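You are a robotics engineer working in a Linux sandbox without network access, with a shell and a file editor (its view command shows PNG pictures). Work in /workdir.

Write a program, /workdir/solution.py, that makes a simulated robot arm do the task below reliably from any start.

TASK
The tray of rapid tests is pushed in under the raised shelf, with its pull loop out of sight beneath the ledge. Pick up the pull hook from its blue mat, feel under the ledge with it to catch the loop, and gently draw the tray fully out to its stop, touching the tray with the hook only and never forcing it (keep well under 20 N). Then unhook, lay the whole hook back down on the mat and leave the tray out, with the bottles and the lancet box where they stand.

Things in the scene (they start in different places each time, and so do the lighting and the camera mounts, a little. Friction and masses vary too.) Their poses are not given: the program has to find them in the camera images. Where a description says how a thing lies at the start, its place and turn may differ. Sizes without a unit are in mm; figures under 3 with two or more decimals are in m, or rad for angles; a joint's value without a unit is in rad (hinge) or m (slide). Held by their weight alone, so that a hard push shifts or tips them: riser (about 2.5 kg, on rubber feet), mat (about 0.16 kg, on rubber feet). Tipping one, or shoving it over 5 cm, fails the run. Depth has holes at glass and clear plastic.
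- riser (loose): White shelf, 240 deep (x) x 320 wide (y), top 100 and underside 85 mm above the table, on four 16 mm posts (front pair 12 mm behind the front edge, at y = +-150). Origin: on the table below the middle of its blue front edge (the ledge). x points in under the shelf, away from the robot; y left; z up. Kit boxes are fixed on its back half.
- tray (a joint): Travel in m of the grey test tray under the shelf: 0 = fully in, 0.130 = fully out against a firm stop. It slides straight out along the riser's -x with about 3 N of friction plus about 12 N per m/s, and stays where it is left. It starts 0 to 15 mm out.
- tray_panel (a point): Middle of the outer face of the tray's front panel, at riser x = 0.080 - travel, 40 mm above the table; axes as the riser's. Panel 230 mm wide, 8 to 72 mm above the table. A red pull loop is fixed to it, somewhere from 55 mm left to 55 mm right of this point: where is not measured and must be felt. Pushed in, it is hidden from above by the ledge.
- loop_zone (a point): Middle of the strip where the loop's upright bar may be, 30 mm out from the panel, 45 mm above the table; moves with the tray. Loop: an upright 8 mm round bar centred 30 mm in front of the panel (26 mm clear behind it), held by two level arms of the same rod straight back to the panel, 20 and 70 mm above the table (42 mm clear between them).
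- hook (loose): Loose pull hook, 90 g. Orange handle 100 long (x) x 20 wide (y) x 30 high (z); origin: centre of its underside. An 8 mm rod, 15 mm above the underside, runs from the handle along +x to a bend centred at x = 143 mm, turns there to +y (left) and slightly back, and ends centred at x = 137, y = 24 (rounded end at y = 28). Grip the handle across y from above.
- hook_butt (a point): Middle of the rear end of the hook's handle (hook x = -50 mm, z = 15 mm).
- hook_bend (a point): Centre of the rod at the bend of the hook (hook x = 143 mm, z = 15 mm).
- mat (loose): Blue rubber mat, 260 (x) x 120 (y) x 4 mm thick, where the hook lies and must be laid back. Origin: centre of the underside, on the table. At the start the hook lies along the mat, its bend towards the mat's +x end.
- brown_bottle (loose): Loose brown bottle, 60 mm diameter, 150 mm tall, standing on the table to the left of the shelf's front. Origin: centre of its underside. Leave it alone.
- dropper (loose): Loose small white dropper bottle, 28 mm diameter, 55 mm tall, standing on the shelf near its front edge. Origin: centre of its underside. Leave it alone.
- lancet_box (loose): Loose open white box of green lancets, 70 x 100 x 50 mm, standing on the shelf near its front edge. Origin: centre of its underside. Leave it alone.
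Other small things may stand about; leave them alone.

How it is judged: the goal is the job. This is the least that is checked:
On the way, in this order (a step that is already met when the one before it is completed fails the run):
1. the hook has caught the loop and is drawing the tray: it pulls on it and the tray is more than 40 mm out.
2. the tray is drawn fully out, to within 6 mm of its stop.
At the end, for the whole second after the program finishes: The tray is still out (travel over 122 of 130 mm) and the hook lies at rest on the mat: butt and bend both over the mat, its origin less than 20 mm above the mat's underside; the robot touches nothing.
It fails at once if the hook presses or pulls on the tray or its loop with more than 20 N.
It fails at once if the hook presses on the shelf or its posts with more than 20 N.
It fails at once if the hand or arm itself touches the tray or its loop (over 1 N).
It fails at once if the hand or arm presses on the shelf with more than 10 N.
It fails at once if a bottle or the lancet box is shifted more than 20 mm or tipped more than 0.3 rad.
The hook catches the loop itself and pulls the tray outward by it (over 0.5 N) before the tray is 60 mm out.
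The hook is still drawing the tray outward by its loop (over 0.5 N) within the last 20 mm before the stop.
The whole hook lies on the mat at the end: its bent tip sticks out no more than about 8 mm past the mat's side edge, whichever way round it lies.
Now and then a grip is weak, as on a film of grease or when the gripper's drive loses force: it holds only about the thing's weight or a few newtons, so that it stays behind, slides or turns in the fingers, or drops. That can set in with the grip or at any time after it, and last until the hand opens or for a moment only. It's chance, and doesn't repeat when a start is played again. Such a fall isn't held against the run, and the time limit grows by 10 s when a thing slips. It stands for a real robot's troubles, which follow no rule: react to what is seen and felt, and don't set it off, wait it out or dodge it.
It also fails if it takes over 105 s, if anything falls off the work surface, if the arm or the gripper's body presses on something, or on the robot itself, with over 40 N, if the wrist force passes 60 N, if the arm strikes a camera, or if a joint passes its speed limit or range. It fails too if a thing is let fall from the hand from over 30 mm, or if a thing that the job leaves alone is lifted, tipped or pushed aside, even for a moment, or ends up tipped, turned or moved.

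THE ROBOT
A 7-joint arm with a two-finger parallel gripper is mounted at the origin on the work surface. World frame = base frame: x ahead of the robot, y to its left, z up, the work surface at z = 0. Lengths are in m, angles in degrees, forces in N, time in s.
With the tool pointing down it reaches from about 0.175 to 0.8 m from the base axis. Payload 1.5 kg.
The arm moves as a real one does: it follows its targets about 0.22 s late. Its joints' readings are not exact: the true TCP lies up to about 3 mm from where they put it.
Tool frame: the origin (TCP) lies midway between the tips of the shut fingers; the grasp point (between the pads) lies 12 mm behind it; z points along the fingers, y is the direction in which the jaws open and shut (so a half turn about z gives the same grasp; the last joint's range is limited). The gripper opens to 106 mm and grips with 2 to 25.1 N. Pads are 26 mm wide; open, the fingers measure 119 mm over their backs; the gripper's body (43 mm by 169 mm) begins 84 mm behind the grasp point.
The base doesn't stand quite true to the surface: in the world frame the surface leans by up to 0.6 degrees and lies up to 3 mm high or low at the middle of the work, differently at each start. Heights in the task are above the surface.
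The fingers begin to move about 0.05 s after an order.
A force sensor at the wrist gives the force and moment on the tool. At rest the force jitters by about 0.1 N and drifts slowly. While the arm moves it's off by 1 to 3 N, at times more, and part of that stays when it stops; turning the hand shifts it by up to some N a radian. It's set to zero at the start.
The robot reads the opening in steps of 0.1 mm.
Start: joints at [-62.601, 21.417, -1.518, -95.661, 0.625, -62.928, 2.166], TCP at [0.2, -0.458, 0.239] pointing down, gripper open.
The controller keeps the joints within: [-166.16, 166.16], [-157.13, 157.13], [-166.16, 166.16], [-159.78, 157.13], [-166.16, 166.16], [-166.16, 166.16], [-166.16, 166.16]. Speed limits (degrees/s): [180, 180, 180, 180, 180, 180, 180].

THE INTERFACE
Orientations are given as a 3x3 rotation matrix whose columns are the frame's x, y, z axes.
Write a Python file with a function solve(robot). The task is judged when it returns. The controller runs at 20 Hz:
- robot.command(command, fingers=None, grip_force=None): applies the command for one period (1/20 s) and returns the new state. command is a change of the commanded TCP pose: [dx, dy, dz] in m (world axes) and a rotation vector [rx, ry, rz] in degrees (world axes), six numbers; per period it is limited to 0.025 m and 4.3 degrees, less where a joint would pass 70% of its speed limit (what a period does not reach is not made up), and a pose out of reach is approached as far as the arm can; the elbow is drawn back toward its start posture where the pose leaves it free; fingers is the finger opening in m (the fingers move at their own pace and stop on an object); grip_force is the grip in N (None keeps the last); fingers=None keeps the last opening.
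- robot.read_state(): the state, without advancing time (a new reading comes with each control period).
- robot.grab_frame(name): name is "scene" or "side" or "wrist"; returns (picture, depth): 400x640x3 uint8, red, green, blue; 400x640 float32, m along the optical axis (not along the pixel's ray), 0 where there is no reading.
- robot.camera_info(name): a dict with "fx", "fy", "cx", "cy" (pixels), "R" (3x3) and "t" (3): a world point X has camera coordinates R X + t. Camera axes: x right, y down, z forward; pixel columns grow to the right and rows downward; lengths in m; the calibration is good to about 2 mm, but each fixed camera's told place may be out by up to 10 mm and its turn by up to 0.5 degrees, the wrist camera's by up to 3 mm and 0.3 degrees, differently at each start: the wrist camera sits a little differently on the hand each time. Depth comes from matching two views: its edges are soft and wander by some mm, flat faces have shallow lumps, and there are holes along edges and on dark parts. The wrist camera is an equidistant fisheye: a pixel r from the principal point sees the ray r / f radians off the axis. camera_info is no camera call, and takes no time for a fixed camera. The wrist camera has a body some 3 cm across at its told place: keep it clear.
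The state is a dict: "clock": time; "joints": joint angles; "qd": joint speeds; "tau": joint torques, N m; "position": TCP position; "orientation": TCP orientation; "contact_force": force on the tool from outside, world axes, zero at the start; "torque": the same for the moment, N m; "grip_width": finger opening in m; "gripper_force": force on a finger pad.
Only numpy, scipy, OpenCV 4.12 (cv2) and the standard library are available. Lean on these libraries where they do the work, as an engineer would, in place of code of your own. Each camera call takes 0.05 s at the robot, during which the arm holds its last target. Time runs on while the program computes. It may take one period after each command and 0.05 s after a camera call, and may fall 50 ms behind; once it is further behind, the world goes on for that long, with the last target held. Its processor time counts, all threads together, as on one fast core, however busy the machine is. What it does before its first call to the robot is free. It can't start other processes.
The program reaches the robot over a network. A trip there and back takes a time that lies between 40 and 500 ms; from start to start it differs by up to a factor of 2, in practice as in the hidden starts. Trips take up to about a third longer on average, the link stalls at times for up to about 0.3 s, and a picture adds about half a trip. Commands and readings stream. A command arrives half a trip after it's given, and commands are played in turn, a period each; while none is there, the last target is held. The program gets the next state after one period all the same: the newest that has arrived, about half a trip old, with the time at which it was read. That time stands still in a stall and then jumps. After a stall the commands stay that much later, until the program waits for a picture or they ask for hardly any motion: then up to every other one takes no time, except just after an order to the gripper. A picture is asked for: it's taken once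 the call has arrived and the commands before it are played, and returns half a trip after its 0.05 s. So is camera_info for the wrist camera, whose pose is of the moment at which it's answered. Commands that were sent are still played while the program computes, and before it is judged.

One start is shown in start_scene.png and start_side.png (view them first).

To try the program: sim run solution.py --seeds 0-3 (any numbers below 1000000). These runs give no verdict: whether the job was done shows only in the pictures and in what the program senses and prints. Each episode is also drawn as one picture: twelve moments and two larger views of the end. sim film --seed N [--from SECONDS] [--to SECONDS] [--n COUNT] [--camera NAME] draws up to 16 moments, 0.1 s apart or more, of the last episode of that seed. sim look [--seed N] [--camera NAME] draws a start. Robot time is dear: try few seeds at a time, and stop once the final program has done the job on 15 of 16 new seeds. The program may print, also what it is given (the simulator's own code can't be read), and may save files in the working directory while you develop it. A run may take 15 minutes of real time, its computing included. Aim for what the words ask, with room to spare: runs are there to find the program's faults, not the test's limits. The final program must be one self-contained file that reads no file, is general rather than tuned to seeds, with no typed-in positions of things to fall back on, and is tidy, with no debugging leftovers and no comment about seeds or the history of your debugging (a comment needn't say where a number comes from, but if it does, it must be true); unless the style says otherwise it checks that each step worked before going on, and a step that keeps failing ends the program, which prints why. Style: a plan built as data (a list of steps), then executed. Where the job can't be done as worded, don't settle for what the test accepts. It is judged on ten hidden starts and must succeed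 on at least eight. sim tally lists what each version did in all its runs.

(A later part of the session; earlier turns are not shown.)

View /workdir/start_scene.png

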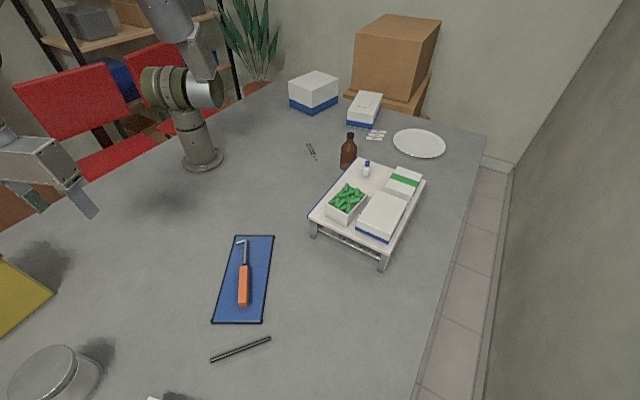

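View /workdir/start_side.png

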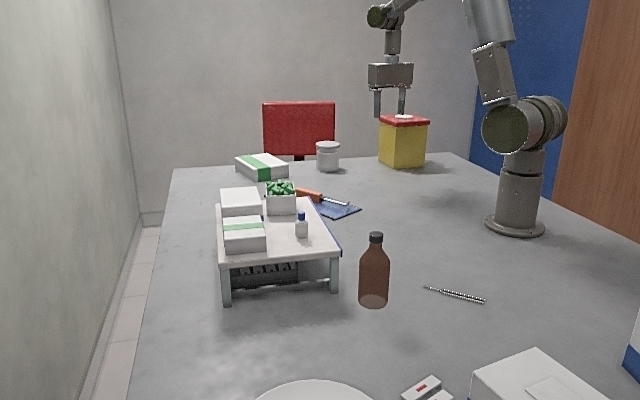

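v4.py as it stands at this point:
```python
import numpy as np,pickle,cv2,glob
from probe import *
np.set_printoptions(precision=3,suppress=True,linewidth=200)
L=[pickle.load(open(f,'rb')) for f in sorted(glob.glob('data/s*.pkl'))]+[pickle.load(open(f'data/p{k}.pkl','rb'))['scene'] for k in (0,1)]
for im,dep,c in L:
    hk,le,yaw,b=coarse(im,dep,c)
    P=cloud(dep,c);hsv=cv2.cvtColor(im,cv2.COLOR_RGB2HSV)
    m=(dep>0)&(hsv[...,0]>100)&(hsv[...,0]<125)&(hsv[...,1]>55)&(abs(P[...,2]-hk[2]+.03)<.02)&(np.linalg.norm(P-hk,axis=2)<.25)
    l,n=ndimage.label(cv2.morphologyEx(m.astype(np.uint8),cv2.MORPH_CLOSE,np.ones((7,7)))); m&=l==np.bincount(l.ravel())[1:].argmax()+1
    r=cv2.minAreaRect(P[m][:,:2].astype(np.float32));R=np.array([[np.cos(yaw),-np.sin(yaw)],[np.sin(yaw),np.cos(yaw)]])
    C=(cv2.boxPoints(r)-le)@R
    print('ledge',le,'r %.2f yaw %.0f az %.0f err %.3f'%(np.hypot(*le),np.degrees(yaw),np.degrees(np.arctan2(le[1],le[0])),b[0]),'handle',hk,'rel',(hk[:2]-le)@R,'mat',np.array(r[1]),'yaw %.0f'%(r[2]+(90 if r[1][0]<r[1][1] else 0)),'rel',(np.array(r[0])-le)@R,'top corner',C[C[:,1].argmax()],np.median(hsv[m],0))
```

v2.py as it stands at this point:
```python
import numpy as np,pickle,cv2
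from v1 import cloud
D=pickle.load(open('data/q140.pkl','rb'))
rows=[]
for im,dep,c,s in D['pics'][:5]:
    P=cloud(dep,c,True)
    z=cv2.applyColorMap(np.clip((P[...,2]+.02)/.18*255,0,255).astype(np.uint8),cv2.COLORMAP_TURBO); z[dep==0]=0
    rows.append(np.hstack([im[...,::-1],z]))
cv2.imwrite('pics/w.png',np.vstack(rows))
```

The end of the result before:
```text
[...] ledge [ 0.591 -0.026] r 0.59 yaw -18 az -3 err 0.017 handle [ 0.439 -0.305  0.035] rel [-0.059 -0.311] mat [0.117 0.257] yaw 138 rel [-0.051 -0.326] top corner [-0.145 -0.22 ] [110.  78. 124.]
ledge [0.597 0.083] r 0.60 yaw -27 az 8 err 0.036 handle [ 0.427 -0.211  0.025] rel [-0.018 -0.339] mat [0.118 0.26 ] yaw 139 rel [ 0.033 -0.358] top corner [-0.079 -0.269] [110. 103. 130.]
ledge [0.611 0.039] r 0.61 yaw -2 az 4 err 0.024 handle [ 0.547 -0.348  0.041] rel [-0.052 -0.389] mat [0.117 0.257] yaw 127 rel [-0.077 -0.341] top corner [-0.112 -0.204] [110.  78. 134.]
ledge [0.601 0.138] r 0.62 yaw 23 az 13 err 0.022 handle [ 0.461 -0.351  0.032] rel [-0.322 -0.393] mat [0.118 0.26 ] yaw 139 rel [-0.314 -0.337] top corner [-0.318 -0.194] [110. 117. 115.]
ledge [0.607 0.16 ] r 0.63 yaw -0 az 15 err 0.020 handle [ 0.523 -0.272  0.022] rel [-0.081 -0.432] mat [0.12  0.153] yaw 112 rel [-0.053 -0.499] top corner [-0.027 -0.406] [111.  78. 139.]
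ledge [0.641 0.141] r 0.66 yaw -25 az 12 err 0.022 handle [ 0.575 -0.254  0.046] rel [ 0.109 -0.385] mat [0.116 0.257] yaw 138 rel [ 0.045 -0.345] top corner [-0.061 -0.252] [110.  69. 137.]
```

```bash
cd /workdir; cat > solution.py <<'E'
"""Draw the tray of rapid tests out from under the shelf with the pull hook.

The scene camera gives a first idea of where things are and the wrist camera measures them.
The hidden loop is found by touch. PLAN, near the end, lists the steps and solve() runs them.

Lengths are in m, forces in N, angles in rad; poses are 4x4 matrices.
"""
from collections import Counter, deque, namedtuple

import cv2
import numpy as np
from numpy.linalg import inv, norm
from scipy import ndimage
from scipy.spatial.transform import Rotation

PERIOD = 0.05

# The shelf and its tray, in the riser's frame, with the tray fully in.
SHELF_DEPTH, SHELF_WIDTH, SHELF_TOP = 0.240, 0.320, 0.100
PANEL_X, BAR_X, LOOP_Z = 0.080, 0.050, 0.045
LOOP_RANGE = 0.055
FULL_TRAVEL, START_TRAVEL = 0.130, 0.015
ROD_RADIUS = 0.004

# The hook, in its own frame, and its mat.
HANDLE_LENGTH, HANDLE_WIDTH, HANDLE_HEIGHT = 0.100, 0.020, 0.030
BUTT = np.array([-0.050, 0.0, 0.015])
BEND = np.array([0.143, 0.0, 0.015])
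TIP = np.array([0.137, 0.028, 0.015])
CROOK = 0.0105                      # a caught bar's centre lies this far behind the bend
MAT_LENGTH, MAT_WIDTH, MAT_TOP = 0.260, 0.120, 0.004

# How the job is done.
HAND_TILT = np.radians(15)          # leaning back keeps the camera off the shelf, the hook in view
GRASP_AT = (0.020, 0.0, 0.009)      # the TCP in the hook's frame
GRIP_FORCE = 25.0
WIDE_OPEN, OPEN = 0.106, 0.056
GAP = 0.008                         # the bend's way to the panel that centres it behind the bar
BUMP_FORCE = 10.0
MAX_FAILURES = 3


class Failed(Exception):
    """A step did not do what it should."""


class Slipped(Failed):
    """The hook is no longer held as it was."""


def require(condition, complaint):
    if not condition:
        raise Failed(complaint)


# ---------------------------------------------------------------- geometry

def pose(position=(0, 0, 0), yaw=0.0, pitch=0.0, roll=0.0):
    matrix = np.eye(4)
    matrix[:3, :3] = Rotation.from_euler("ZYX", [yaw, pitch, roll]).as_matrix()
    matrix[:3, 3] = position
    return matrix


def frame(origin, x_axis, z_axis):
    """The pose with this z axis whose x axis is nearest to the given one."""
    z = z_axis / norm(z_axis)
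    y = np.cross(z, x_axis)
    y /= norm(y)
    matrix = np.eye(4)
    matrix[:3] = np.column_stack([np.cross(y, z), y, z, origin])
    return matrix


def transform(matrix, points):
    return np.asarray(points) @ matrix[:3, :3].T + matrix[:3, 3]


def shifted(matrix, offset):
    """The pose moved by an offset in world axes."""
    return pose(offset) @ matrix


def heading(matrix):
    return np.arctan2(matrix[1, 0], matrix[0, 0])


def bearing(matrix):
    return np.arctan2(matrix[1, 3], matrix[0, 3])


def wrap(angle):
    return (angle + np.pi) % (2 * np.pi) - np.pi


def fit_plane(points, tolerances):
    """A robust fit of a roughly level plane, as a pose that lies in it."""
    design = np.column_stack([points[:, :2], np.ones(len(points))])
    coefficients = np.array([0.0, 0.0, np.median(points[:, 2])])
    for tolerance in tolerances:
        near = abs(design @ coefficients - points[:, 2]) < tolerance
        require(near.sum() > 20, "no flat face where one is expected")
        coefficients = np.linalg.lstsq(design[near], points[near, 2], rcond=None)[0]
    return frame((0, 0, coefficients[2]), (1, 0, 0), np.append(-coefficients[:2], 1))


def fit_rectangle(plane, points):
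    """The rectangle around points of a plane: pose (x along it), length and width."""
    flat = transform(inv(plane), points)[:, :2].astype(np.float32)
    centre, (a, b), angle = cv2.minAreaRect(flat)
    yaw = np.radians(angle if a > b else angle + 90)
    return plane @ pose((*centre, 0), yaw), max(a, b), min(a, b)


GRASP = pose(GRASP_AT, pitch=-HAND_TILT, roll=np.pi)    # the tool in the hook's frame


# ---------------------------------------------------------------- seeing

def pixel_rays(info, fisheye):
    """Each pixel's ray in camera axes, scaled to unit depth."""
    rows, columns = np.mgrid[:400, :640]
    x, y = (columns - info["cx"]) / info["fx"], (rows - info["cy"]) / info["fy"]
    if fisheye:
        angle = np.maximum(np.hypot(x, y), 1e-9)
        x, y = x * np.tan(angle) / angle, y * np.tan(angle) / angle
    return np.dstack([x, y, np.ones_like(x)]).astype(np.float32)


def camera_pose(info):
    matrix = np.eye(4)
    matrix[:3, :3], matrix[:3, 3] = info["R"], info["t"]
    return inv(matrix)


def blobs(mask, min_pixels):
    """The connected parts of a mask, largest first."""
    labels, _ = ndimage.label(mask, np.ones((3, 3)))
    sizes = np.bincount(labels.ravel())[1:]
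    return [labels == i + 1 for i in np.argsort(-sizes) if sizes[i] >= min_pixels]


class View:
    """One picture as coloured world points, with their heights above the table."""

    def __init__(self, picture, depth, rays, camera):
        self.eye = camera[:3, 3].astype(np.float32)
        self.rays = rays @ camera[:3, :3].T.astype(np.float32)
        self.points = self.eye + self.rays * depth[..., None]
        x, y, z = np.moveaxis(self.points, 2, 0)
        self.valid = (depth > 0) & (x > 0.1) & (np.hypot(x, y) < 1.0)

        hue, saturation, value = cv2.split(cv2.cvtColor(picture, cv2.COLOR_RGB2HSV))
        self.blue = self.valid & (hue > 100) & (hue < 125) & (saturation > 55) & (value > 45)
        self.orange = self.valid & (hue > 4) & (hue < 19) & (saturation > 80) & (value > 70)
        self.red = self.valid & ((hue < 4) | (hue > 170)) & (saturation > 90) & (value > 35)

        low = self.points[self.valid & ~self.blue & (abs(z) < 0.04)][::23]
        require(len(low) > 200, "the table is not in view")
        self.table = fit_plane(low, (0.015, 0.008, 0.004, 0.003))
        self.height = self.points @ self.table[:3, 2].astype(np.float32) - self.table[2, 3]

    def between(self, low, high):
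        return self.valid & (self.height > low) & (self.height < high)

    def on_plane(self, mask, plane, axis=2):
        """Where the masked pixels' rays meet a plane; sharper at edges than their depth."""
        normal, rays = plane[:3, axis], self.rays[mask]
        return self.eye + rays * ((plane[:3, 3] - self.eye) @ normal / (rays @ normal))[:, None]


def find_shelf(view):
    """The riser's rough pose, from the outline of what stands at the shelf's height."""
    best, best_error = None, 0.1
    for blob in blobs(view.between(SHELF_TOP - 0.012, SHELF_TOP + 0.07), 500):
        top, length, width = fit_rectangle(view.table, view.points[blob])
        error = abs(length - SHELF_WIDTH) + abs(width - SHELF_DEPTH)
        if error < best_error:
            best, best_error = top, error
    require(best is not None, "the shelf is not in view")
    inward = best[:3, 1] * np.sign(best[:2, 1] @ best[:2, 3])
    return frame(best[:3, 3] - inward * SHELF_DEPTH / 2, inward, best[:3, 2])


def measure_ledge(view, shelf):
    """The riser's pose from its blue front face, seen from close by."""
    mask = view.blue & view.between(SHELF_TOP - 0.012, SHELF_TOP - 0.003)
    local = transform(inv(shelf), view.points[mask])
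    near = (abs(local[:, 0]) < 0.05) & (abs(local[:, 1]) < SHELF_WIDTH / 2 + 0.05)
    require(near.sum() > 300, "the ledge is not in view")
    flat = transform(inv(view.table), view.points[mask][near])[:, :2].astype(np.float32)
    dx, dy, x, y = cv2.fitLine(flat * 1000, cv2.DIST_WELSCH, 0, 0.01, 0.001).ravel()
    ledge = view.table @ pose((x / 1000, y / 1000, 0), np.arctan2(dx, -dy))
    if ledge[:3, 0] @ shelf[:3, 0] < 0:
        ledge = ledge @ pose(yaw=np.pi)
    mask[mask] = near & (abs(transform(inv(ledge), view.points[mask])[:, 0]) < 0.004)
    along = transform(inv(ledge), view.on_plane(mask, ledge, axis=0))[:, 1]
    right, left = np.percentile(along, [0.1, 99.9])
    require(abs(left - right - SHELF_WIDTH) < 0.015, "the ledge is not wholly in view")
    return ledge @ pose((0, (left + right) / 2, 0))


def find_mat(view):
    """The pose of the mat's underside; its x axis may point either way."""
    surface = view.table @ pose((0, 0, MAT_TOP))
    mask = view.blue & view.between(-0.003, MAT_TOP + 0.006)
    bridged = cv2.morphologyEx(mask.astype(np.uint8), cv2.MORPH_CLOSE, np.ones((15, 15)))
    for blob in blobs(bridged, 2000):
        mat, length, width = fit_rectangle(view.table, view.on_plane(blob & mask, surface))
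        if abs(length - MAT_LENGTH) < 0.02 and abs(width - MAT_WIDTH) < 0.02:
            return mat
    raise Failed("the mat is not in view")


def handle_tops(view):
    """Flat orange faces that may be the top of the handle: pose, length and width."""
    for blob in blobs(view.orange & view.between(0.012, 0.11), 60):
        plane = fit_plane(view.points[blob], (0.05, 0.008, 0.004, 0.002, 0.0015))
        blob[blob] = abs(transform(inv(plane), view.points[blob])[:, 2]) < 0.003
        yield fit_rectangle(plane, view.on_plane(blob, plane))


def find_hook(view):
    """The pose of the hook as it lies: the handle gives its line, the rod its direction."""
    raised = view.points[view.between(0.008, 0.06)]

    def rod_points(hook):
        x, y, z = transform(inv(hook), raised).T
        return np.sum((x > 0.06) & (x < BEND[0]) & (abs(y) < 0.008) & (abs(z - BEND[2]) < 0.008))

    for top, length, width in handle_tops(view):
        if abs(length - HANDLE_LENGTH) < 0.02 and width < HANDLE_WIDTH + 0.015:
            hook = max((top @ pose((0, 0, -HANDLE_HEIGHT), yaw) for yaw in (0, np.pi)),
                       key=rod_points)
            return frame(hook[:3, 3], hook[:3, 0], view.table[:3, 2] if length < 0 else hook[:3, 2])
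    raise Failed("the hook is not in view")


def find_held_hook(view, tool):
    """The hook in the tool's frame. The pads leave it free only to slide and to pitch."""
    for top, length, _ in handle_tops(view):
        top = inv(tool) @ top
        if length > 0.03 and abs(top[1, 3]) < 0.01:
            forward = top[:3, 0] * np.sign(top[0, 0])
            front = top[:3, 3] + forward * length / 2
            level = [1, 0, 1]
            corner = frame(front * level, forward * level, top[:3, 2] * level)
            return corner @ pose((-HANDLE_LENGTH / 2, 0, -HANDLE_HEIGHT))
    raise Slipped("the hook is not seen in the hand")


def find_travel(view, shelf, loop_y):
    """The tray's travel, from the front of the loop; None while the ledge hides the loop."""
    x, y, z = transform(inv(shelf), view.points[view.red]).T
    loop = (abs(y - loop_y) < 0.012) & (z > 0.012) & (z < 0.08) & (x > -0.1) & (x < PANEL_X)
    if loop.sum() < 30:
        return None
    return BAR_X - ROD_RADIUS - np.percentile(x[loop], 3)


# ---------------------------------------------------------------- moving and feeling

class Arm:
    """Straight moves, touch-guarded moves, the gripper and the wrist camera."""

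    def __init__(self, robot):
        self.robot = robot
        info = robot.camera_info("wrist")
        self.state = robot.read_state()
        self.rays = pixel_rays(info, fisheye=True)
        self.camera = inv(self.tool) @ camera_pose(info)
        self.target = self.tool
        self.yaw = heading(self.target)         # not wrapped, so it tells how the wrist is wound
        self.wrenches = deque(maxlen=40)
        self.gripping = False
        self.note(self.state)

    @property
    def tool(self):
        matrix = np.eye(4)
        matrix[:3, :3], matrix[:3, 3] = self.state["orientation"], self.state["position"]
        return matrix

    def note(self, state):
        self.state = state
        self.wrenches.append(np.concatenate([state["contact_force"], state["torque"]]))

    def wrench(self, samples):
        """Force and moment, averaged over the latest readings."""
        return np.mean(list(self.wrenches)[-samples:], axis=0)

    def step(self, target, **gripper):
        """Command one period, and watch over the grip."""
        turn = Rotation.from_matrix(target[:3, :3] @ self.target[:3, :3].T).as_rotvec(degrees=True)
        self.note(self.robot.command([*(target[:3, 3] - self.target[:3, 3]), *turn], **gripper))
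        self.yaw += wrap(heading(target) - self.yaw)
        self.target = target
        if self.gripping and not self.has_grip():
            self.gripping = False
            raise Slipped(f"the grip went to {self.state['gripper_force']:.0f} N "
                          f"at {self.state['grip_width'] * 1000:.0f} mm")

    def has_grip(self):
        return (abs(self.state["grip_width"] - HANDLE_WIDTH) < 0.005
                and self.state["gripper_force"] > 0.4 * GRIP_FORCE)

    def wait(self, seconds):
        for _ in range(round(seconds / PERIOD)):
            self.step(self.target)

    def move(self, goal, speed=0.2, turn_rate=1.2, limit=BUMP_FORCE):
        """Go straight to a pose, turning the way the last joint allows; back off from a bump."""
        start, yaw = self.target, self.yaw
        turn = wrap(heading(goal) - yaw)
        if abs(yaw + turn - bearing(goal)) > np.radians(183):
            turn -= np.sign(yaw + turn - bearing(goal)) * 2 * np.pi
        lean = Rotation.from_matrix((pose(yaw=-yaw) @ start)[:3, :3])
        tilt = (Rotation.from_matrix((pose(yaw=-yaw - turn) @ goal)[:3, :3]) * lean.inv()).as_rotvec()
        way = goal[:3, 3] - start[:3, 3]
        wrist_turn = max(abs(turn), abs(turn - bearing(goal) + bearing(start)), norm(tilt))
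        periods = int(max(norm(way) / speed, wrist_turn / turn_rate) / PERIOD) + 1
        progress = np.cumsum(np.convolve(np.ones(periods), np.ones(6)))
        rest = self.wrench(4)
        for share in progress / progress[-1]:
            target = pose(start[:3, 3] + share * way, yaw + share * turn)
            target[:3, :3] = target[:3, :3] @ (Rotation.from_rotvec(share * tilt) * lean).as_matrix()
            self.step(target)
            force = norm((self.wrench(2) - rest)[:3])
            if force > limit:
                self.relax(-0.003 * way / max(norm(way), 1e-6))
                raise Failed(f"met {force:.0f} N on the way")

    def relax(self, offset):
        """Take the target back to where the arm was last read, plus an offset."""
        goal = self.tool[:3, 3] + offset
        while norm(goal - self.target[:3, 3]) > 1e-6:
            way = goal - self.target[:3, 3]
            self.step(shifted(self.target, way * min(1, 0.012 / norm(way))))

    def feel(self, direction, distance, speed, touched):
        """Creep along until touched(change of wrench) holds; tell whether it did.

        The target waits whenever it gets far ahead of the readings, so that a slow link
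        cannot make the arm press on.
        """
        start, rest = self.target, self.wrench(5)
        lead, gone = speed * 0.6, 0.0
        for _ in range(int((3 * distance / speed + 2) / PERIOD)):
            reached = (self.tool[:3, 3] - start[:3, 3]) @ direction
            if reached > distance - 0.0007:
                break
            gone = min(gone + speed * PERIOD, distance, max(gone, reached + lead))
            self.step(shifted(start, direction * gone))
            if touched(self.wrench(2) - rest):
                return True
        return False

    def set_fingers(self, opening):
        """Order an opening without waiting for it."""
        self.gripping = False
        self.step(self.target, fingers=opening, grip_force=GRIP_FORCE)

    def wait_for_fingers(self, done):
        for _ in range(round(2.5 / PERIOD)):
            self.step(self.target)
            if done():
                return True
        return False

    def look(self, free=True):
        """A wrist view at rest. A free arm also learns from it where its target really is."""
        self.wait(0.45)
        picture, depth = self.robot.grab_frame("wrist")
        self.note(self.robot.read_state())
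        if free:
            self.target = self.tool
        return View(picture, depth, self.rays, self.tool @ self.camera)


# ---------------------------------------------------------------- the steps

class Job:
    """What is known about the scene, and the steps that act on it."""

    def __init__(self, robot):
        self.robot = robot
        self.arm = Arm(robot)
        self.shelf = self.mat = None
        self.hook = None            # the hook in the world, as last seen lying or let go
        self.held = None            # the hook in the tool's frame, while it is held
        self.loop_y = None          # where along the panel the loop was felt
        self.travel = START_TRAVEL  # how far out the tray may be
        self.drawn = False

    # Helpers

    def bend(self, measured=False):
        """Where the held hook's bend is sent, or measured, in the riser's frame."""
        tool = self.arm.tool if measured else self.arm.target
        return transform(inv(self.shelf) @ tool @ self.held, BEND)

    def move_bend(self, x, y, **options):
        """Bring the bend to a place in the riser's frame, the hook level and pointing in."""
        hook = self.shelf @ pose(np.array([x, y, LOOP_Z]) - BEND)
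        self.arm.move(hook @ inv(self.held), **options)

    def entry_y(self):
        """The line along which the hook's tip passes to the right of the loop."""
        rightmost = -LOOP_RANGE if self.loop_y is None else self.loop_y
        return rightmost - ROD_RADIUS - TIP[1] - 0.008

    def gap_x(self):
        """The bend's place between the bar and the panel."""
        return PANEL_X - self.travel - ROD_RADIUS - GAP + 0.002

    def clear_x(self):
        """The bend's place clear in front of both the ledge and the loop."""
        return min(0.0, BAR_X - self.travel) - 0.025

    def see_travel(self, view):
        travel = None if self.loop_y is None else find_travel(view, self.shelf, self.loop_y)
        if travel is not None:
            self.travel = min(travel, FULL_TRAVEL)
        return travel

    def check_grip(self, view):
        """Measure the hook in the hand; it must not have moved there."""
        before, self.held = self.held, find_held_hook(view, self.arm.tool)
        slide, _, sag = transform(inv(before) @ self.held, BEND) - BEND
        sink = (inv(before) @ self.held)[2, 3]
        print(f"   grip {slide*1000:.1f} {sag*1000:.1f} {sink*1000:.1f}")
        if abs(slide) > 0.007 or abs(sag) > 0.010 or abs(sink) > 0.006:
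            raise Slipped(f"the hook slid {slide * 1000:.0f} mm in the fingers "
                          f"and its bend rose {sag * 1000:.0f} mm")

    def carry(self, hook):
        """Carry the hook low to a pose, turning it only where it swings clear of everything."""
        to_shelf = inv(self.shelf)
        start, goal = to_shelf @ self.arm.target, to_shelf @ hook @ inv(self.held)
        turning_x = self.clear_x() - (BEND[0] - GRASP_AT[0]) - 0.015
        for waypoint in (start, goal):
            back = min(0.0, turning_x - waypoint[0, 3])
            if back < -0.005 or waypoint is goal:
                self.arm.move(self.shelf @ shifted(waypoint, (back, 0, 0)))
        if back < 0:
            self.arm.move(self.shelf @ goal)

    def set_down(self):
        """Lower the hook until it rests on something, and open the hand."""
        arm, up = self.arm, self.shelf[:3, 2]
        height = (inv(self.shelf) @ arm.target)[2, 3] - GRASP_AT[2]
        if arm.state["grip_width"] > HANDLE_WIDTH / 2 and height > 0:
            if arm.feel(-up, height, 0.015, lambda change: change[:3] @ up > 2.0):
                arm.relax(np.zeros(3))
        self.hook, self.held = arm.target @ inv(GRASP), None
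        arm.set_fingers(OPEN)
        require(arm.wait_for_fingers(lambda: arm.state["grip_width"] > OPEN - 0.01),
                "the hand does not open")

    # Conditions

    def holding(self):
        return self.held is not None

    def tray_in(self):
        return not self.drawn

    def at_tray(self):
        hook = inv(self.shelf) @ self.arm.target @ self.held
        x, y, _ = self.bend()
        return abs(heading(hook)) < 0.5 and x > self.clear_x() + 0.005 and abs(y) < SHELF_WIDTH / 2

    # Steps

    def survey(self):
        info = self.robot.camera_info("scene")
        view = View(*self.robot.grab_frame("scene"), pixel_rays(info, fisheye=False),
                    camera_pose(info))
        shelf, hook = find_shelf(view), find_hook(view)
        # This camera's heights are unsure, and both things stand on the table.
        self.shelf = pose((*shelf[:2, 3], 0), heading(shelf))
        self.hook = pose((*hook[:2, 3], MAT_TOP), heading(hook))

    def let_go(self):
        self.arm.gripping = False
        self.arm.wait(0.4)
        self.set_down()

    def look_from_above(self):
        arm = self.arm
        above = pose((*self.hook[:2, 3], 0.15 if self.mat is None else 0.10), heading(self.hook)) @ GRASP
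        arm.set_fingers(OPEN)
        if arm.target[2, 3] < 0.06:
            arm.move(shifted(arm.target, (0, 0, 0.05)))
        arm.set_fingers(WIDE_OPEN)
        arm.move(above, speed=0.3)
        return arm.look()

    def inspect(self):
        view = self.look_from_above()
        self.hook = find_hook(view)
        if self.mat is None:
            self.mat = find_mat(view)
        self.see_travel(view)

    def grasp(self):
        arm = self.arm
        pitch = -np.arcsin(self.hook[2, 0])
        goal = pose(self.hook[:3, 3], heading(self.hook), pitch) @ GRASP
        arm.set_fingers(OPEN)
        arm.move(shifted(goal, (0, 0, 0.04)))
        arm.move(goal, speed=0.07)
        arm.wait(0.2)
        arm.set_fingers(0.0)
        self.held = inv(GRASP)
        require(arm.wait_for_fingers(arm.has_grip), "the fingers did not close firmly on the handle")
        arm.wait(0.2)
        arm.gripping = True

    def lift(self):
        hook = inv(self.shelf) @ self.arm.target @ self.held
        level = self.shelf @ pose((*hook[:2, 3], LOOP_Z - BEND[2]), heading(hook))
        self.arm.move(level @ inv(self.held), speed=0.06)
        self.check_grip(self.arm.look())

    def unhook(self):
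        x, y, _ = self.bend()
        if y > self.entry_y():
            if self.loop_y is not None and x > BAR_X - self.travel:
                x = self.gap_x()
                self.move_bend(x, y, speed=0.03)
            y = self.entry_y()
            self.move_bend(x, y, speed=0.05)
        self.move_bend(self.clear_x(), y, speed=0.1)
        view = self.arm.look()
        travel = self.see_travel(view)
        print('   travel', travel)
        if self.drawn and (travel is None or travel < FULL_TRAVEL - 0.005):
            self.drawn = False
            raise Failed("the tray did not stay out")
        self.check_grip(view)

    def face_ledge(self):
        self.carry(self.shelf @ pose(np.array([self.clear_x() - 0.02, -0.03, LOOP_Z]) - BEND))
        view = self.arm.look()
        self.check_grip(view)
        old = self.shelf
        self.shelf = measure_ledge(view, self.shelf)
        print('   shelf', (inv(old) @ self.shelf)[:3, 3], np.degrees(heading(inv(old) @ self.shelf)))

    def feel_for_panel(self):
        arm, inward = self.arm, self.shelf[:3, 0]
        y = self.entry_y()
        self.move_bend(self.clear_x(), y)
        self.move_bend(PANEL_X - self.travel - ROD_RADIUS - 0.008, y, speed=0.1)
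        arm.wait(0.6)
        deepest = PANEL_X - ROD_RADIUS - 0.002
        touched = arm.feel(inward, deepest - self.bend()[0], 0.010,
                           lambda change: change[:3] @ inward < -1.8)
        print('   panel', touched, self.bend(True), self.bend())
        if touched:
            self.travel = max(0.0, PANEL_X - ROD_RADIUS - self.bend(measured=True)[0] - 0.001)
        else:
            self.travel = 0.0
        self.move_bend(self.gap_x(), y, speed=0.1)
        arm.wait(0.6)

    def feel_for_loop(self):
        arm, left, up = self.arm, self.shelf[:3, 1], self.shelf[:3, 2]
        touched = arm.feel(left, LOOP_RANGE + 0.005 - self.bend()[1], 0.015,
                           lambda change: change[3:] @ up < -0.15 or change[:3] @ left < -3.0)
        require(touched, "no loop was felt along the panel")
        self.loop_y = self.bend(measured=True)[1] + 2 * ROD_RADIUS - 0.001
        print('   loop', self.loop_y)
        arm.relax(-0.003 * left)
        self.check_grip(arm.look(free=False))

    def draw(self):
        y = self.bend()[1]
        for goal in (0.045, 0.085, FULL_TRAVEL - 0.012):
            if goal < self.travel + 0.01:
                continue
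            self.move_bend(BAR_X + CROOK - goal, y, speed=0.035)
            view = self.arm.look(free=False)
            travel = self.see_travel(view)
            print('   travel', goal, travel)
            self.check_grip(view)
            require(travel is not None and travel > goal - 0.012, "the tray did not follow the hook")

    def draw_to_stop(self):
        arm, outward = self.arm, -self.shelf[:3, 0]
        stopped = arm.feel(outward, self.bend()[0] - (BAR_X + CROOK - FULL_TRAVEL) + 0.008, 0.005,
                           lambda change: change[:3] @ outward < -5.0)
        print('   stop', stopped, BAR_X + CROOK - self.bend(True)[0])
        arm.relax(-0.003 * outward)
        view = arm.look(free=False)
        travel = self.see_travel(view)
        print('   travel', travel)
        self.check_grip(view)
        require(stopped, "the tray's stop was not felt")
        require(travel is not None and travel > FULL_TRAVEL - 0.005, "the tray stuck short of its stop")
        self.drawn = True

    def carry_to_mat(self):
        mat = min((self.mat, self.mat @ pose(yaw=np.pi)),
                  key=lambda m: abs(wrap(heading(m) - bearing(m))))
        middle = np.array([BUTT[0] + BEND[0] + ROD_RADIUS, TIP[1] - HANDLE_WIDTH / 2, 0]) / 2
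        self.place = mat @ pose(-middle)
        self.carry(self.place @ pose((0, 0, LOOP_Z - BEND[2])))
        self.check_grip(self.arm.look())

    def lay_down(self):
        self.arm.move(self.place @ pose((0, 0, MAT_TOP + 0.008)) @ inv(self.held), speed=0.06)
        self.arm.wait(0.5)
        self.set_down()

    def check_result(self):
        view = self.look_from_above()
        self.hook = find_hook(view)
        x, y, z = transform(inv(self.mat) @ self.hook, [BUTT, BEND, TIP]).T
        print('   on mat', x, y, z)
        require(max(abs(x)) < MAT_LENGTH / 2 - 0.01 and max(abs(y)) < MAT_WIDTH / 2 - 0.01
                and max(z) < MAT_TOP + BEND[2] + 0.008, "the hook does not lie well on the mat")


# ---------------------------------------------------------------- the plan

# A step runs if its condition holds, and raises Failed unless it has worked. The plan then
# resumes at the step named last; after a slip it always resumes at "let go".
Step = namedtuple("Step", "name action condition resume_at")

PLAN = [
    Step("survey", Job.survey, None, "survey"),
    Step("let go", Job.let_go, Job.holding, "let go"),
    Step("look at the hook", Job.inspect, None, "survey"),
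    Step("grasp the hook", Job.grasp, None, "let go"),
    Step("lift the hook", Job.lift, None, "let go"),
    Step("back out", Job.unhook, Job.at_tray, "back out"),
    Step("face the ledge", Job.face_ledge, Job.tray_in, "back out"),
    Step("feel for the panel", Job.feel_for_panel, Job.tray_in, "back out"),
    Step("feel for the loop", Job.feel_for_loop, Job.tray_in, "back out"),
    Step("draw the tray", Job.draw, Job.tray_in, "back out"),
    Step("draw to the stop", Job.draw_to_stop, Job.tray_in, "back out"),
    Step("unhook", Job.unhook, Job.at_tray, "back out"),
    Step("carry to the mat", Job.carry_to_mat, None, "carry to the mat"),
    Step("lay the hook down", Job.lay_down, None, "let go"),
    Step("check the result", Job.check_result, None, "look at the hook"),
]


def solve(robot):
    job = Job(robot)
    names = [step.name for step in PLAN]
    failures = Counter()
    index = 0
    while index < len(PLAN):
        step = PLAN[index]
        index += 1
        if step.condition and not step.condition(job):
            continue
        print(f"{job.arm.state['clock']:5.1f} s  {step.name}")
        try:
            step.action(job)
        except Failed as failure:
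            print(f"         failed: {failure}")
            failures[step.name] += 1
            if failures[step.name] >= MAX_FAILURES:
                print(f"Giving up: '{step.name}' failed {MAX_FAILURES} times, last because {failure}.")
                return
            index = names.index("let go" if isinstance(failure, Slipped) else step.resume_at)
    print(f"Done after {job.arm.state['clock']:.1f} s: the tray is out and the hook lies on the mat.")
E
cat > wrap.txt <<'E'

# ---- development wrapper: records states and frames
import pickle as _p, zlib as _z, traceback as _t
_solve = solve
class _Rec:
    def __init__(s, r): s.r=r; s.log=[]; s.pics=[]; s.marks=[]; s.key=None; s.sum=np.zeros(3)
    def command(s, c, **k):
        k = _inject(s, k)
        st=s.r.command(c, **k); s.sum=s.sum+c[:3]; s.log.append((s.sum,st)); return st
    def read_state(s): return s.r.read_state()
    def camera_info(s,n): return s.r.camera_info(n)
    def grab_frame(s,n):
        im,d=s.r.grab_frame(n); s.pics.append((n,im,d,s.r.read_state()))
        if s.key is None: s.key=_z.crc32(im.tobytes())%100000
        return im,d
def _inject(s,k): return k
def solve(robot):
    global PLAN
    np.set_printoptions(precision=4,suppress=True,linewidth=200)
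    r=_Rec(robot); J=[]
    def mk(st):
        def f(job):
            J[:]=[job]; r.marks.append((st.name,len(r.log),len(r.pics),job.shelf,job.held,job.loop_y)); return st.action(job)
        return st._replace(action=f)
    PLAN=[mk(s) for s in PLAN]
    try: _solve(r)
    except Exception: print(_t.format_exc())
    print('key',r.key)
    _p.dump(dict(log=r.log,pics=r.pics,marks=r.marks,rays=J[0].arm.rays,cam=J[0].arm.camera,shelf=J[0].shelf,mat=J[0].mat,scene=robot.camera_info('scene')),open(f'/workdir/data/r{r.key}.pkl','wb'))
E
cat > t1.py <<'E'
from solution import *
import pickle,glob,time
np.set_printoptions(precision=4,suppress=True,linewidth=200)
L=[pickle.load(open(f,'rb')) for f in sorted(glob.glob('data/s*.pkl'))]+[pickle.load(open(f'data/p{k}.pkl','rb'))['scene'] for k in (0,1)]
for im,dep,c in L:
    t=time.time();v=View(im,dep,pixel_rays(c,False),camera_pose(c))
    s=find_shelf(v)
    try:
        h=find_hook(v);print(s[:3,3],np.degrees(heading(s)).round(),h[:3,3],np.degrees(heading(h)).round(),[(round(l,3),round(w,3)) for _,l,w in handle_tops(v)],time.time()-t)
    except Failed as e: print(e)
D=pickle.load(open('data/q140.pkl','rb'));c=D['scene'][2];sh=find_shelf(View(*D['scene'][:2],pixel_rays(c,False),camera_pose(c)))
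for im,dep,c,s in D['pics']:
    v=View(im,dep,pixel_rays(c,True),camera_pose(c))
    for f in (find_hook,find_mat,lambda v:measure_ledge(v,sh)):
        try: h=f(v);print(h[:3,3],np.degrees(heading(h)).round(2),h[:3,2],end=' | ')
        except Failed as e: print(e,end=' | ')
    print()
E
python3 t1.py
```

```text
[0.6632 0.0039 0.0092] 16.0 [ 0.5372 -0.1834  0.0126] -47.0 [(0.1, 0.018)] 0.03476858139038086
[0.5729 0.1483 0.0016] -1.0 [ 0.4609 -0.2044  0.004 ] -46.0 [(0.093, 0.014)] 0.02448415756225586
[ 0.6226  0.1149 -0.0021] 9.0 [ 0.4391 -0.339   0.0003] -53.0 [(0.093, 0.019)] 0.016780376434326172
[ 0.6247 -0.0062  0.0029] 2.0 [ 0.4437 -0.1503  0.0048] -55.0 [(0.091, 0.015)] 0.015282154083251953
[ 0.6402  0.0713 -0.0092] -0.0 [ 0.5124 -0.28    0.0009] 144.0 [(0.099, 0.018)] 0.01708245277404785
[0.604  0.0969 0.0034] 23.0 [ 0.611  -0.1895  0.0044] 131.0 [(0.103, 0.014)] 0.017297983169555664
[ 0.5563  0.1538 -0.0076] -1.0 [ 0.4334 -0.2967 -0.0012] -76.0 [(0.096, 0.02)] 0.017394304275512695
[ 0.6108  0.0036 -0.0096] 8.0 [ 0.506  -0.2339 -0.0051] -31.0 [(0.1, 0.02)] 0.016394853591918945
[ 0.5903 -0.0256  0.0058] -18.0 [ 0.4368 -0.3032  0.007 ] -66.0 [(0.094, 0.016)] 0.015790700912475586
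[ 0.6     0.0831 -0.0026] -27.0 [ 0.4224 -0.2096 -0.0032] -66.0 [(0.09, 0.021)] 0.01712822914123535
[0.6105 0.0386 0.0088] -2.0 [ 0.5421 -0.3481  0.013 ] 114.0 [(0.095, 0.018)] 0.015335321426391602
[0.602  0.1365 0.0006] 23.0 [ 0.4484 -0.3493  0.0053] 133.0 [(0.1, 0.02)] 0.015845060348510742
[ 0.6065  0.1607 -0.0042] -1.0 [ 0.4875 -0.2441  0.0018] -51.0 [(0.089, 0.008)] 0.015915632247924805
[0.6397 0.1415 0.0149] -25.0 [ 0.5707 -0.2422  0.0157] 120.0 [(0.09, 0.014)] 0.0176241397857666
[ 0.5676 -0.2392  0.0047] 121.01 [0.0106 0.0018 0.9999] | [ 0.5385 -0.1914  0.0005] 138.66 [ 0.     -0.0041  1.    ] | the ledge is not in view | 
[ 0.5753 -0.2318  0.0046] 120.03 [-0.0201 -0.014   0.9997] | [ 0.5444 -0.1897  0.0007] 138.84 [-0.0033 -0.0059  1.    ] | [0.6443 0.1424 0.003 ] -23.96 [-0.0033 -0.0059  1.    ] | 
[ 0.575  -0.2309  0.0043] 120.63 [0.0138 0.0118 0.9998] | [ 0.5447 -0.1891  0.0007] 138.77 [-0.004  -0.0065  1.    ] | [0.6442 0.1432 0.0032] -23.96 [-0.004  -0.0065  1.    ] | 
the hook is not in view | [ 0.5441 -0.1899  0.0005] 139.23 [-0.0028 -0.0055  1.    ] | [0.6427 0.1419 0.0026] -23.82 [-0.0028 -0.0055  1.    ] | 
[ 0.5723 -0.243   0.0036] 120.97 [0.0033 0.0018 1.    ] | [ 0.5405 -0.195  -0.0008] 138.69 [0.0021 0.0013 1.    ] | the ledge is not in view |
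```

```bash
cd /workdir; cat solution.py wrap.txt > dev.py; sim run dev.py --seeds 0
```

```text
seed 0: ran (16.79 s)
  peaks (forces smoothed over 0.04 s; joint_speed as a share of its limit): {'wrist_N': 2.81, 'joint_speed': 0.48}
  printed:
      0.1 s  survey
      0.1 s  look at the hook
      4.1 s  grasp the hook
      6.7 s  lift the hook
       grip -0.7 -0.7 -0.6
      8.1 s  face the ledge
       grip 0.2 -0.2 0.0
             failed: the ledge is not in view
     13.4 s  face the ledge
       grip -0.5 0.1 -0.0
             failed: the ledge is not in view
     14.4 s  face the ledge
       grip 0.4 -0.0 -0.0
             failed: the ledge is not in view
    Giving up: 'face the ledge' failed 3 times, last because the ledge is not in view.
    key 21936
seed 0 drawn, picture: /workdir/pics/film_16_0.png
1 run
```

```bash
cd /workdir; cat > show.py <<'E'
import sys,pickle,cv2,numpy as np
D=pickle.load(open(f'data/r{sys.argv[1]}.pkl','rb'))
idx=[int(a) for a in sys.argv[2:]] or range(len(D['pics']))
I=[]
for i in idx:
    im=D['pics'][i][1][...,::-1].copy();cv2.putText(im,f"{i} t={D['pics'][i][3]['clock']:.1f}",(5,390),0,.7,(0,255,255),2);I.append(im)
while len(I)%3:I.append(I[0]*0)
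cv2.imwrite('pics/w.png',np.vstack([np.hstack(I[i:i+3]) for i in range(0,len(I),3)]))
E
python3 show.py 21936
```

View /workdir/pics/w.png

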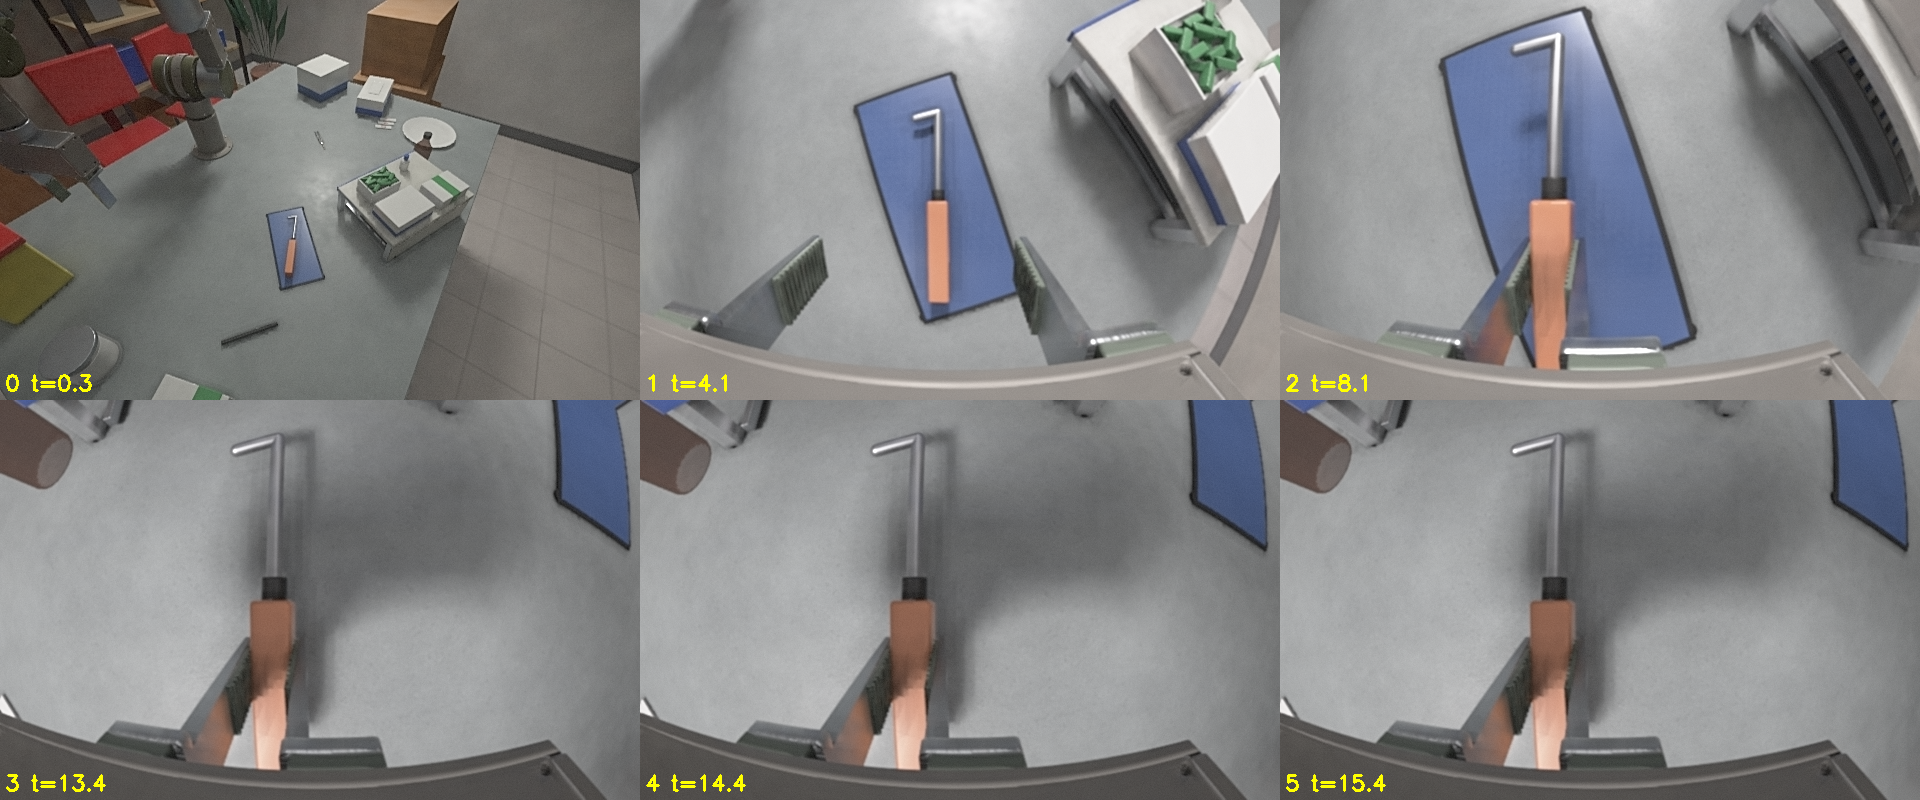

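```bash
cd /workdir; python3 - <<'E'
s=open('solution.py').read()
def rep(a,b):
    global s
    assert s.count(a)==1,a
    s=s.replace(a,b)
a=s.index("    def face_ledge(self):");b=s.index("    def feel_for_panel")
s=s[:a]+'''    def carry_to_ledge(self):
        self.carry(self.shelf @ pose(np.array([self.clear_x(), self.entry_y(), LOOP_Z]) - BEND))
        self.check_grip(self.arm.look())

'''+s[b:]
rep("        self.move_bend(self.clear_x(), y)\n","")
rep('''    def let_go(self):''','''    def look_at_ledge(self):
        viewpoint = pose((-0.11, 0.02, 0.10), pitch=-HAND_TILT, roll=np.pi)
        self.arm.move(self.shelf @ viewpoint, speed=0.35)
        self.shelf = measure_ledge(self.arm.look(), self.shelf)

    def let_go(self):''')
rep('''    Step("let go"''','''    Step("look at the ledge", Job.look_at_ledge, None, "survey"),
    Step("let go"''')
rep('Step("face the ledge", Job.face_ledge,','Step("carry to the ledge", Job.carry_to_ledge,')
a=s.index("        above = pose((*self.hook");b=s.index("        arm.move(above")
s=s[:a]+'''        above = pose((*self.hook[:2, 3], 0.10), heading(self.hook)) @ GRASP
        if norm(above[:2, 3] - arm.target[:2, 3]) > 0.02:
            above[2, 3] = 0.19
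        arm.move(shifted(arm.target, (0, 0, above[2, 3] - arm.target[2, 3])))
        arm.set_fingers(WIDE_OPEN)
'''+s[b:]
open('solution.py','w').write(s)
E
cat solution.py wrap.txt > dev.py; sim run dev.py --seeds 0
```

```text
seed 0: ran (56.08 s, 0.06 s of it while the program computed)
  peaks (forces smoothed over 0.04 s; joint_speed as a share of its limit): {'wrist_N': 30.07, 'joint_speed': 0.53}
  printed:
      0.1 s  survey
      0.1 s  look at the ledge
      3.5 s  look at the hook
      7.9 s  grasp the hook
     10.6 s  lift the hook
       grip 1.2 -0.1 0.1
     12.1 s  carry to the ledge
       grip -0.0 -0.1 0.0
     17.5 s  feel for the panel
       panel True [ 0.0643 -0.0957  0.0437] [ 0.0695 -0.095   0.045 ]
     21.8 s  feel for the loop
       loop 0.04361537778330635
       grip -0.0 -0.1 -0.0
     32.4 s  draw the tray
       travel 0.045 0.04610904266965986
       grip 0.0 -0.1 0.0
       travel 0.085 0.0856476031297422
       grip -0.1 -0.0 0.0
       travel 0.11800000000000001 0.11855668806608927
       grip -0.3 -0.0 0.0
     38.7 s  draw to the stop
       stop True 0.12932338731934104
       travel 0.12930329957623826
       grip 0.5 0.1 -0.0
     42.7 s  unhook
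       travel 0.12979595169653807
       grip -0.5 0.0 0.0
     45.6 s  carry to the mat
       grip 0.4 0.2 -0.1
     50.2 s  lay the hook down
     52.8 s  check the result
       on mat [ 0.0964 -0.0966 -0.0902] [ 0.0112  0.0084 -0.0196] [0.0211 0.0206 0.0209]
    Done after 54.7 s: the tray is out and the hook lies on the mat.
    key 21936
seed 0 drawn, picture: /workdir/pics/film_17_0.png
1 run
```

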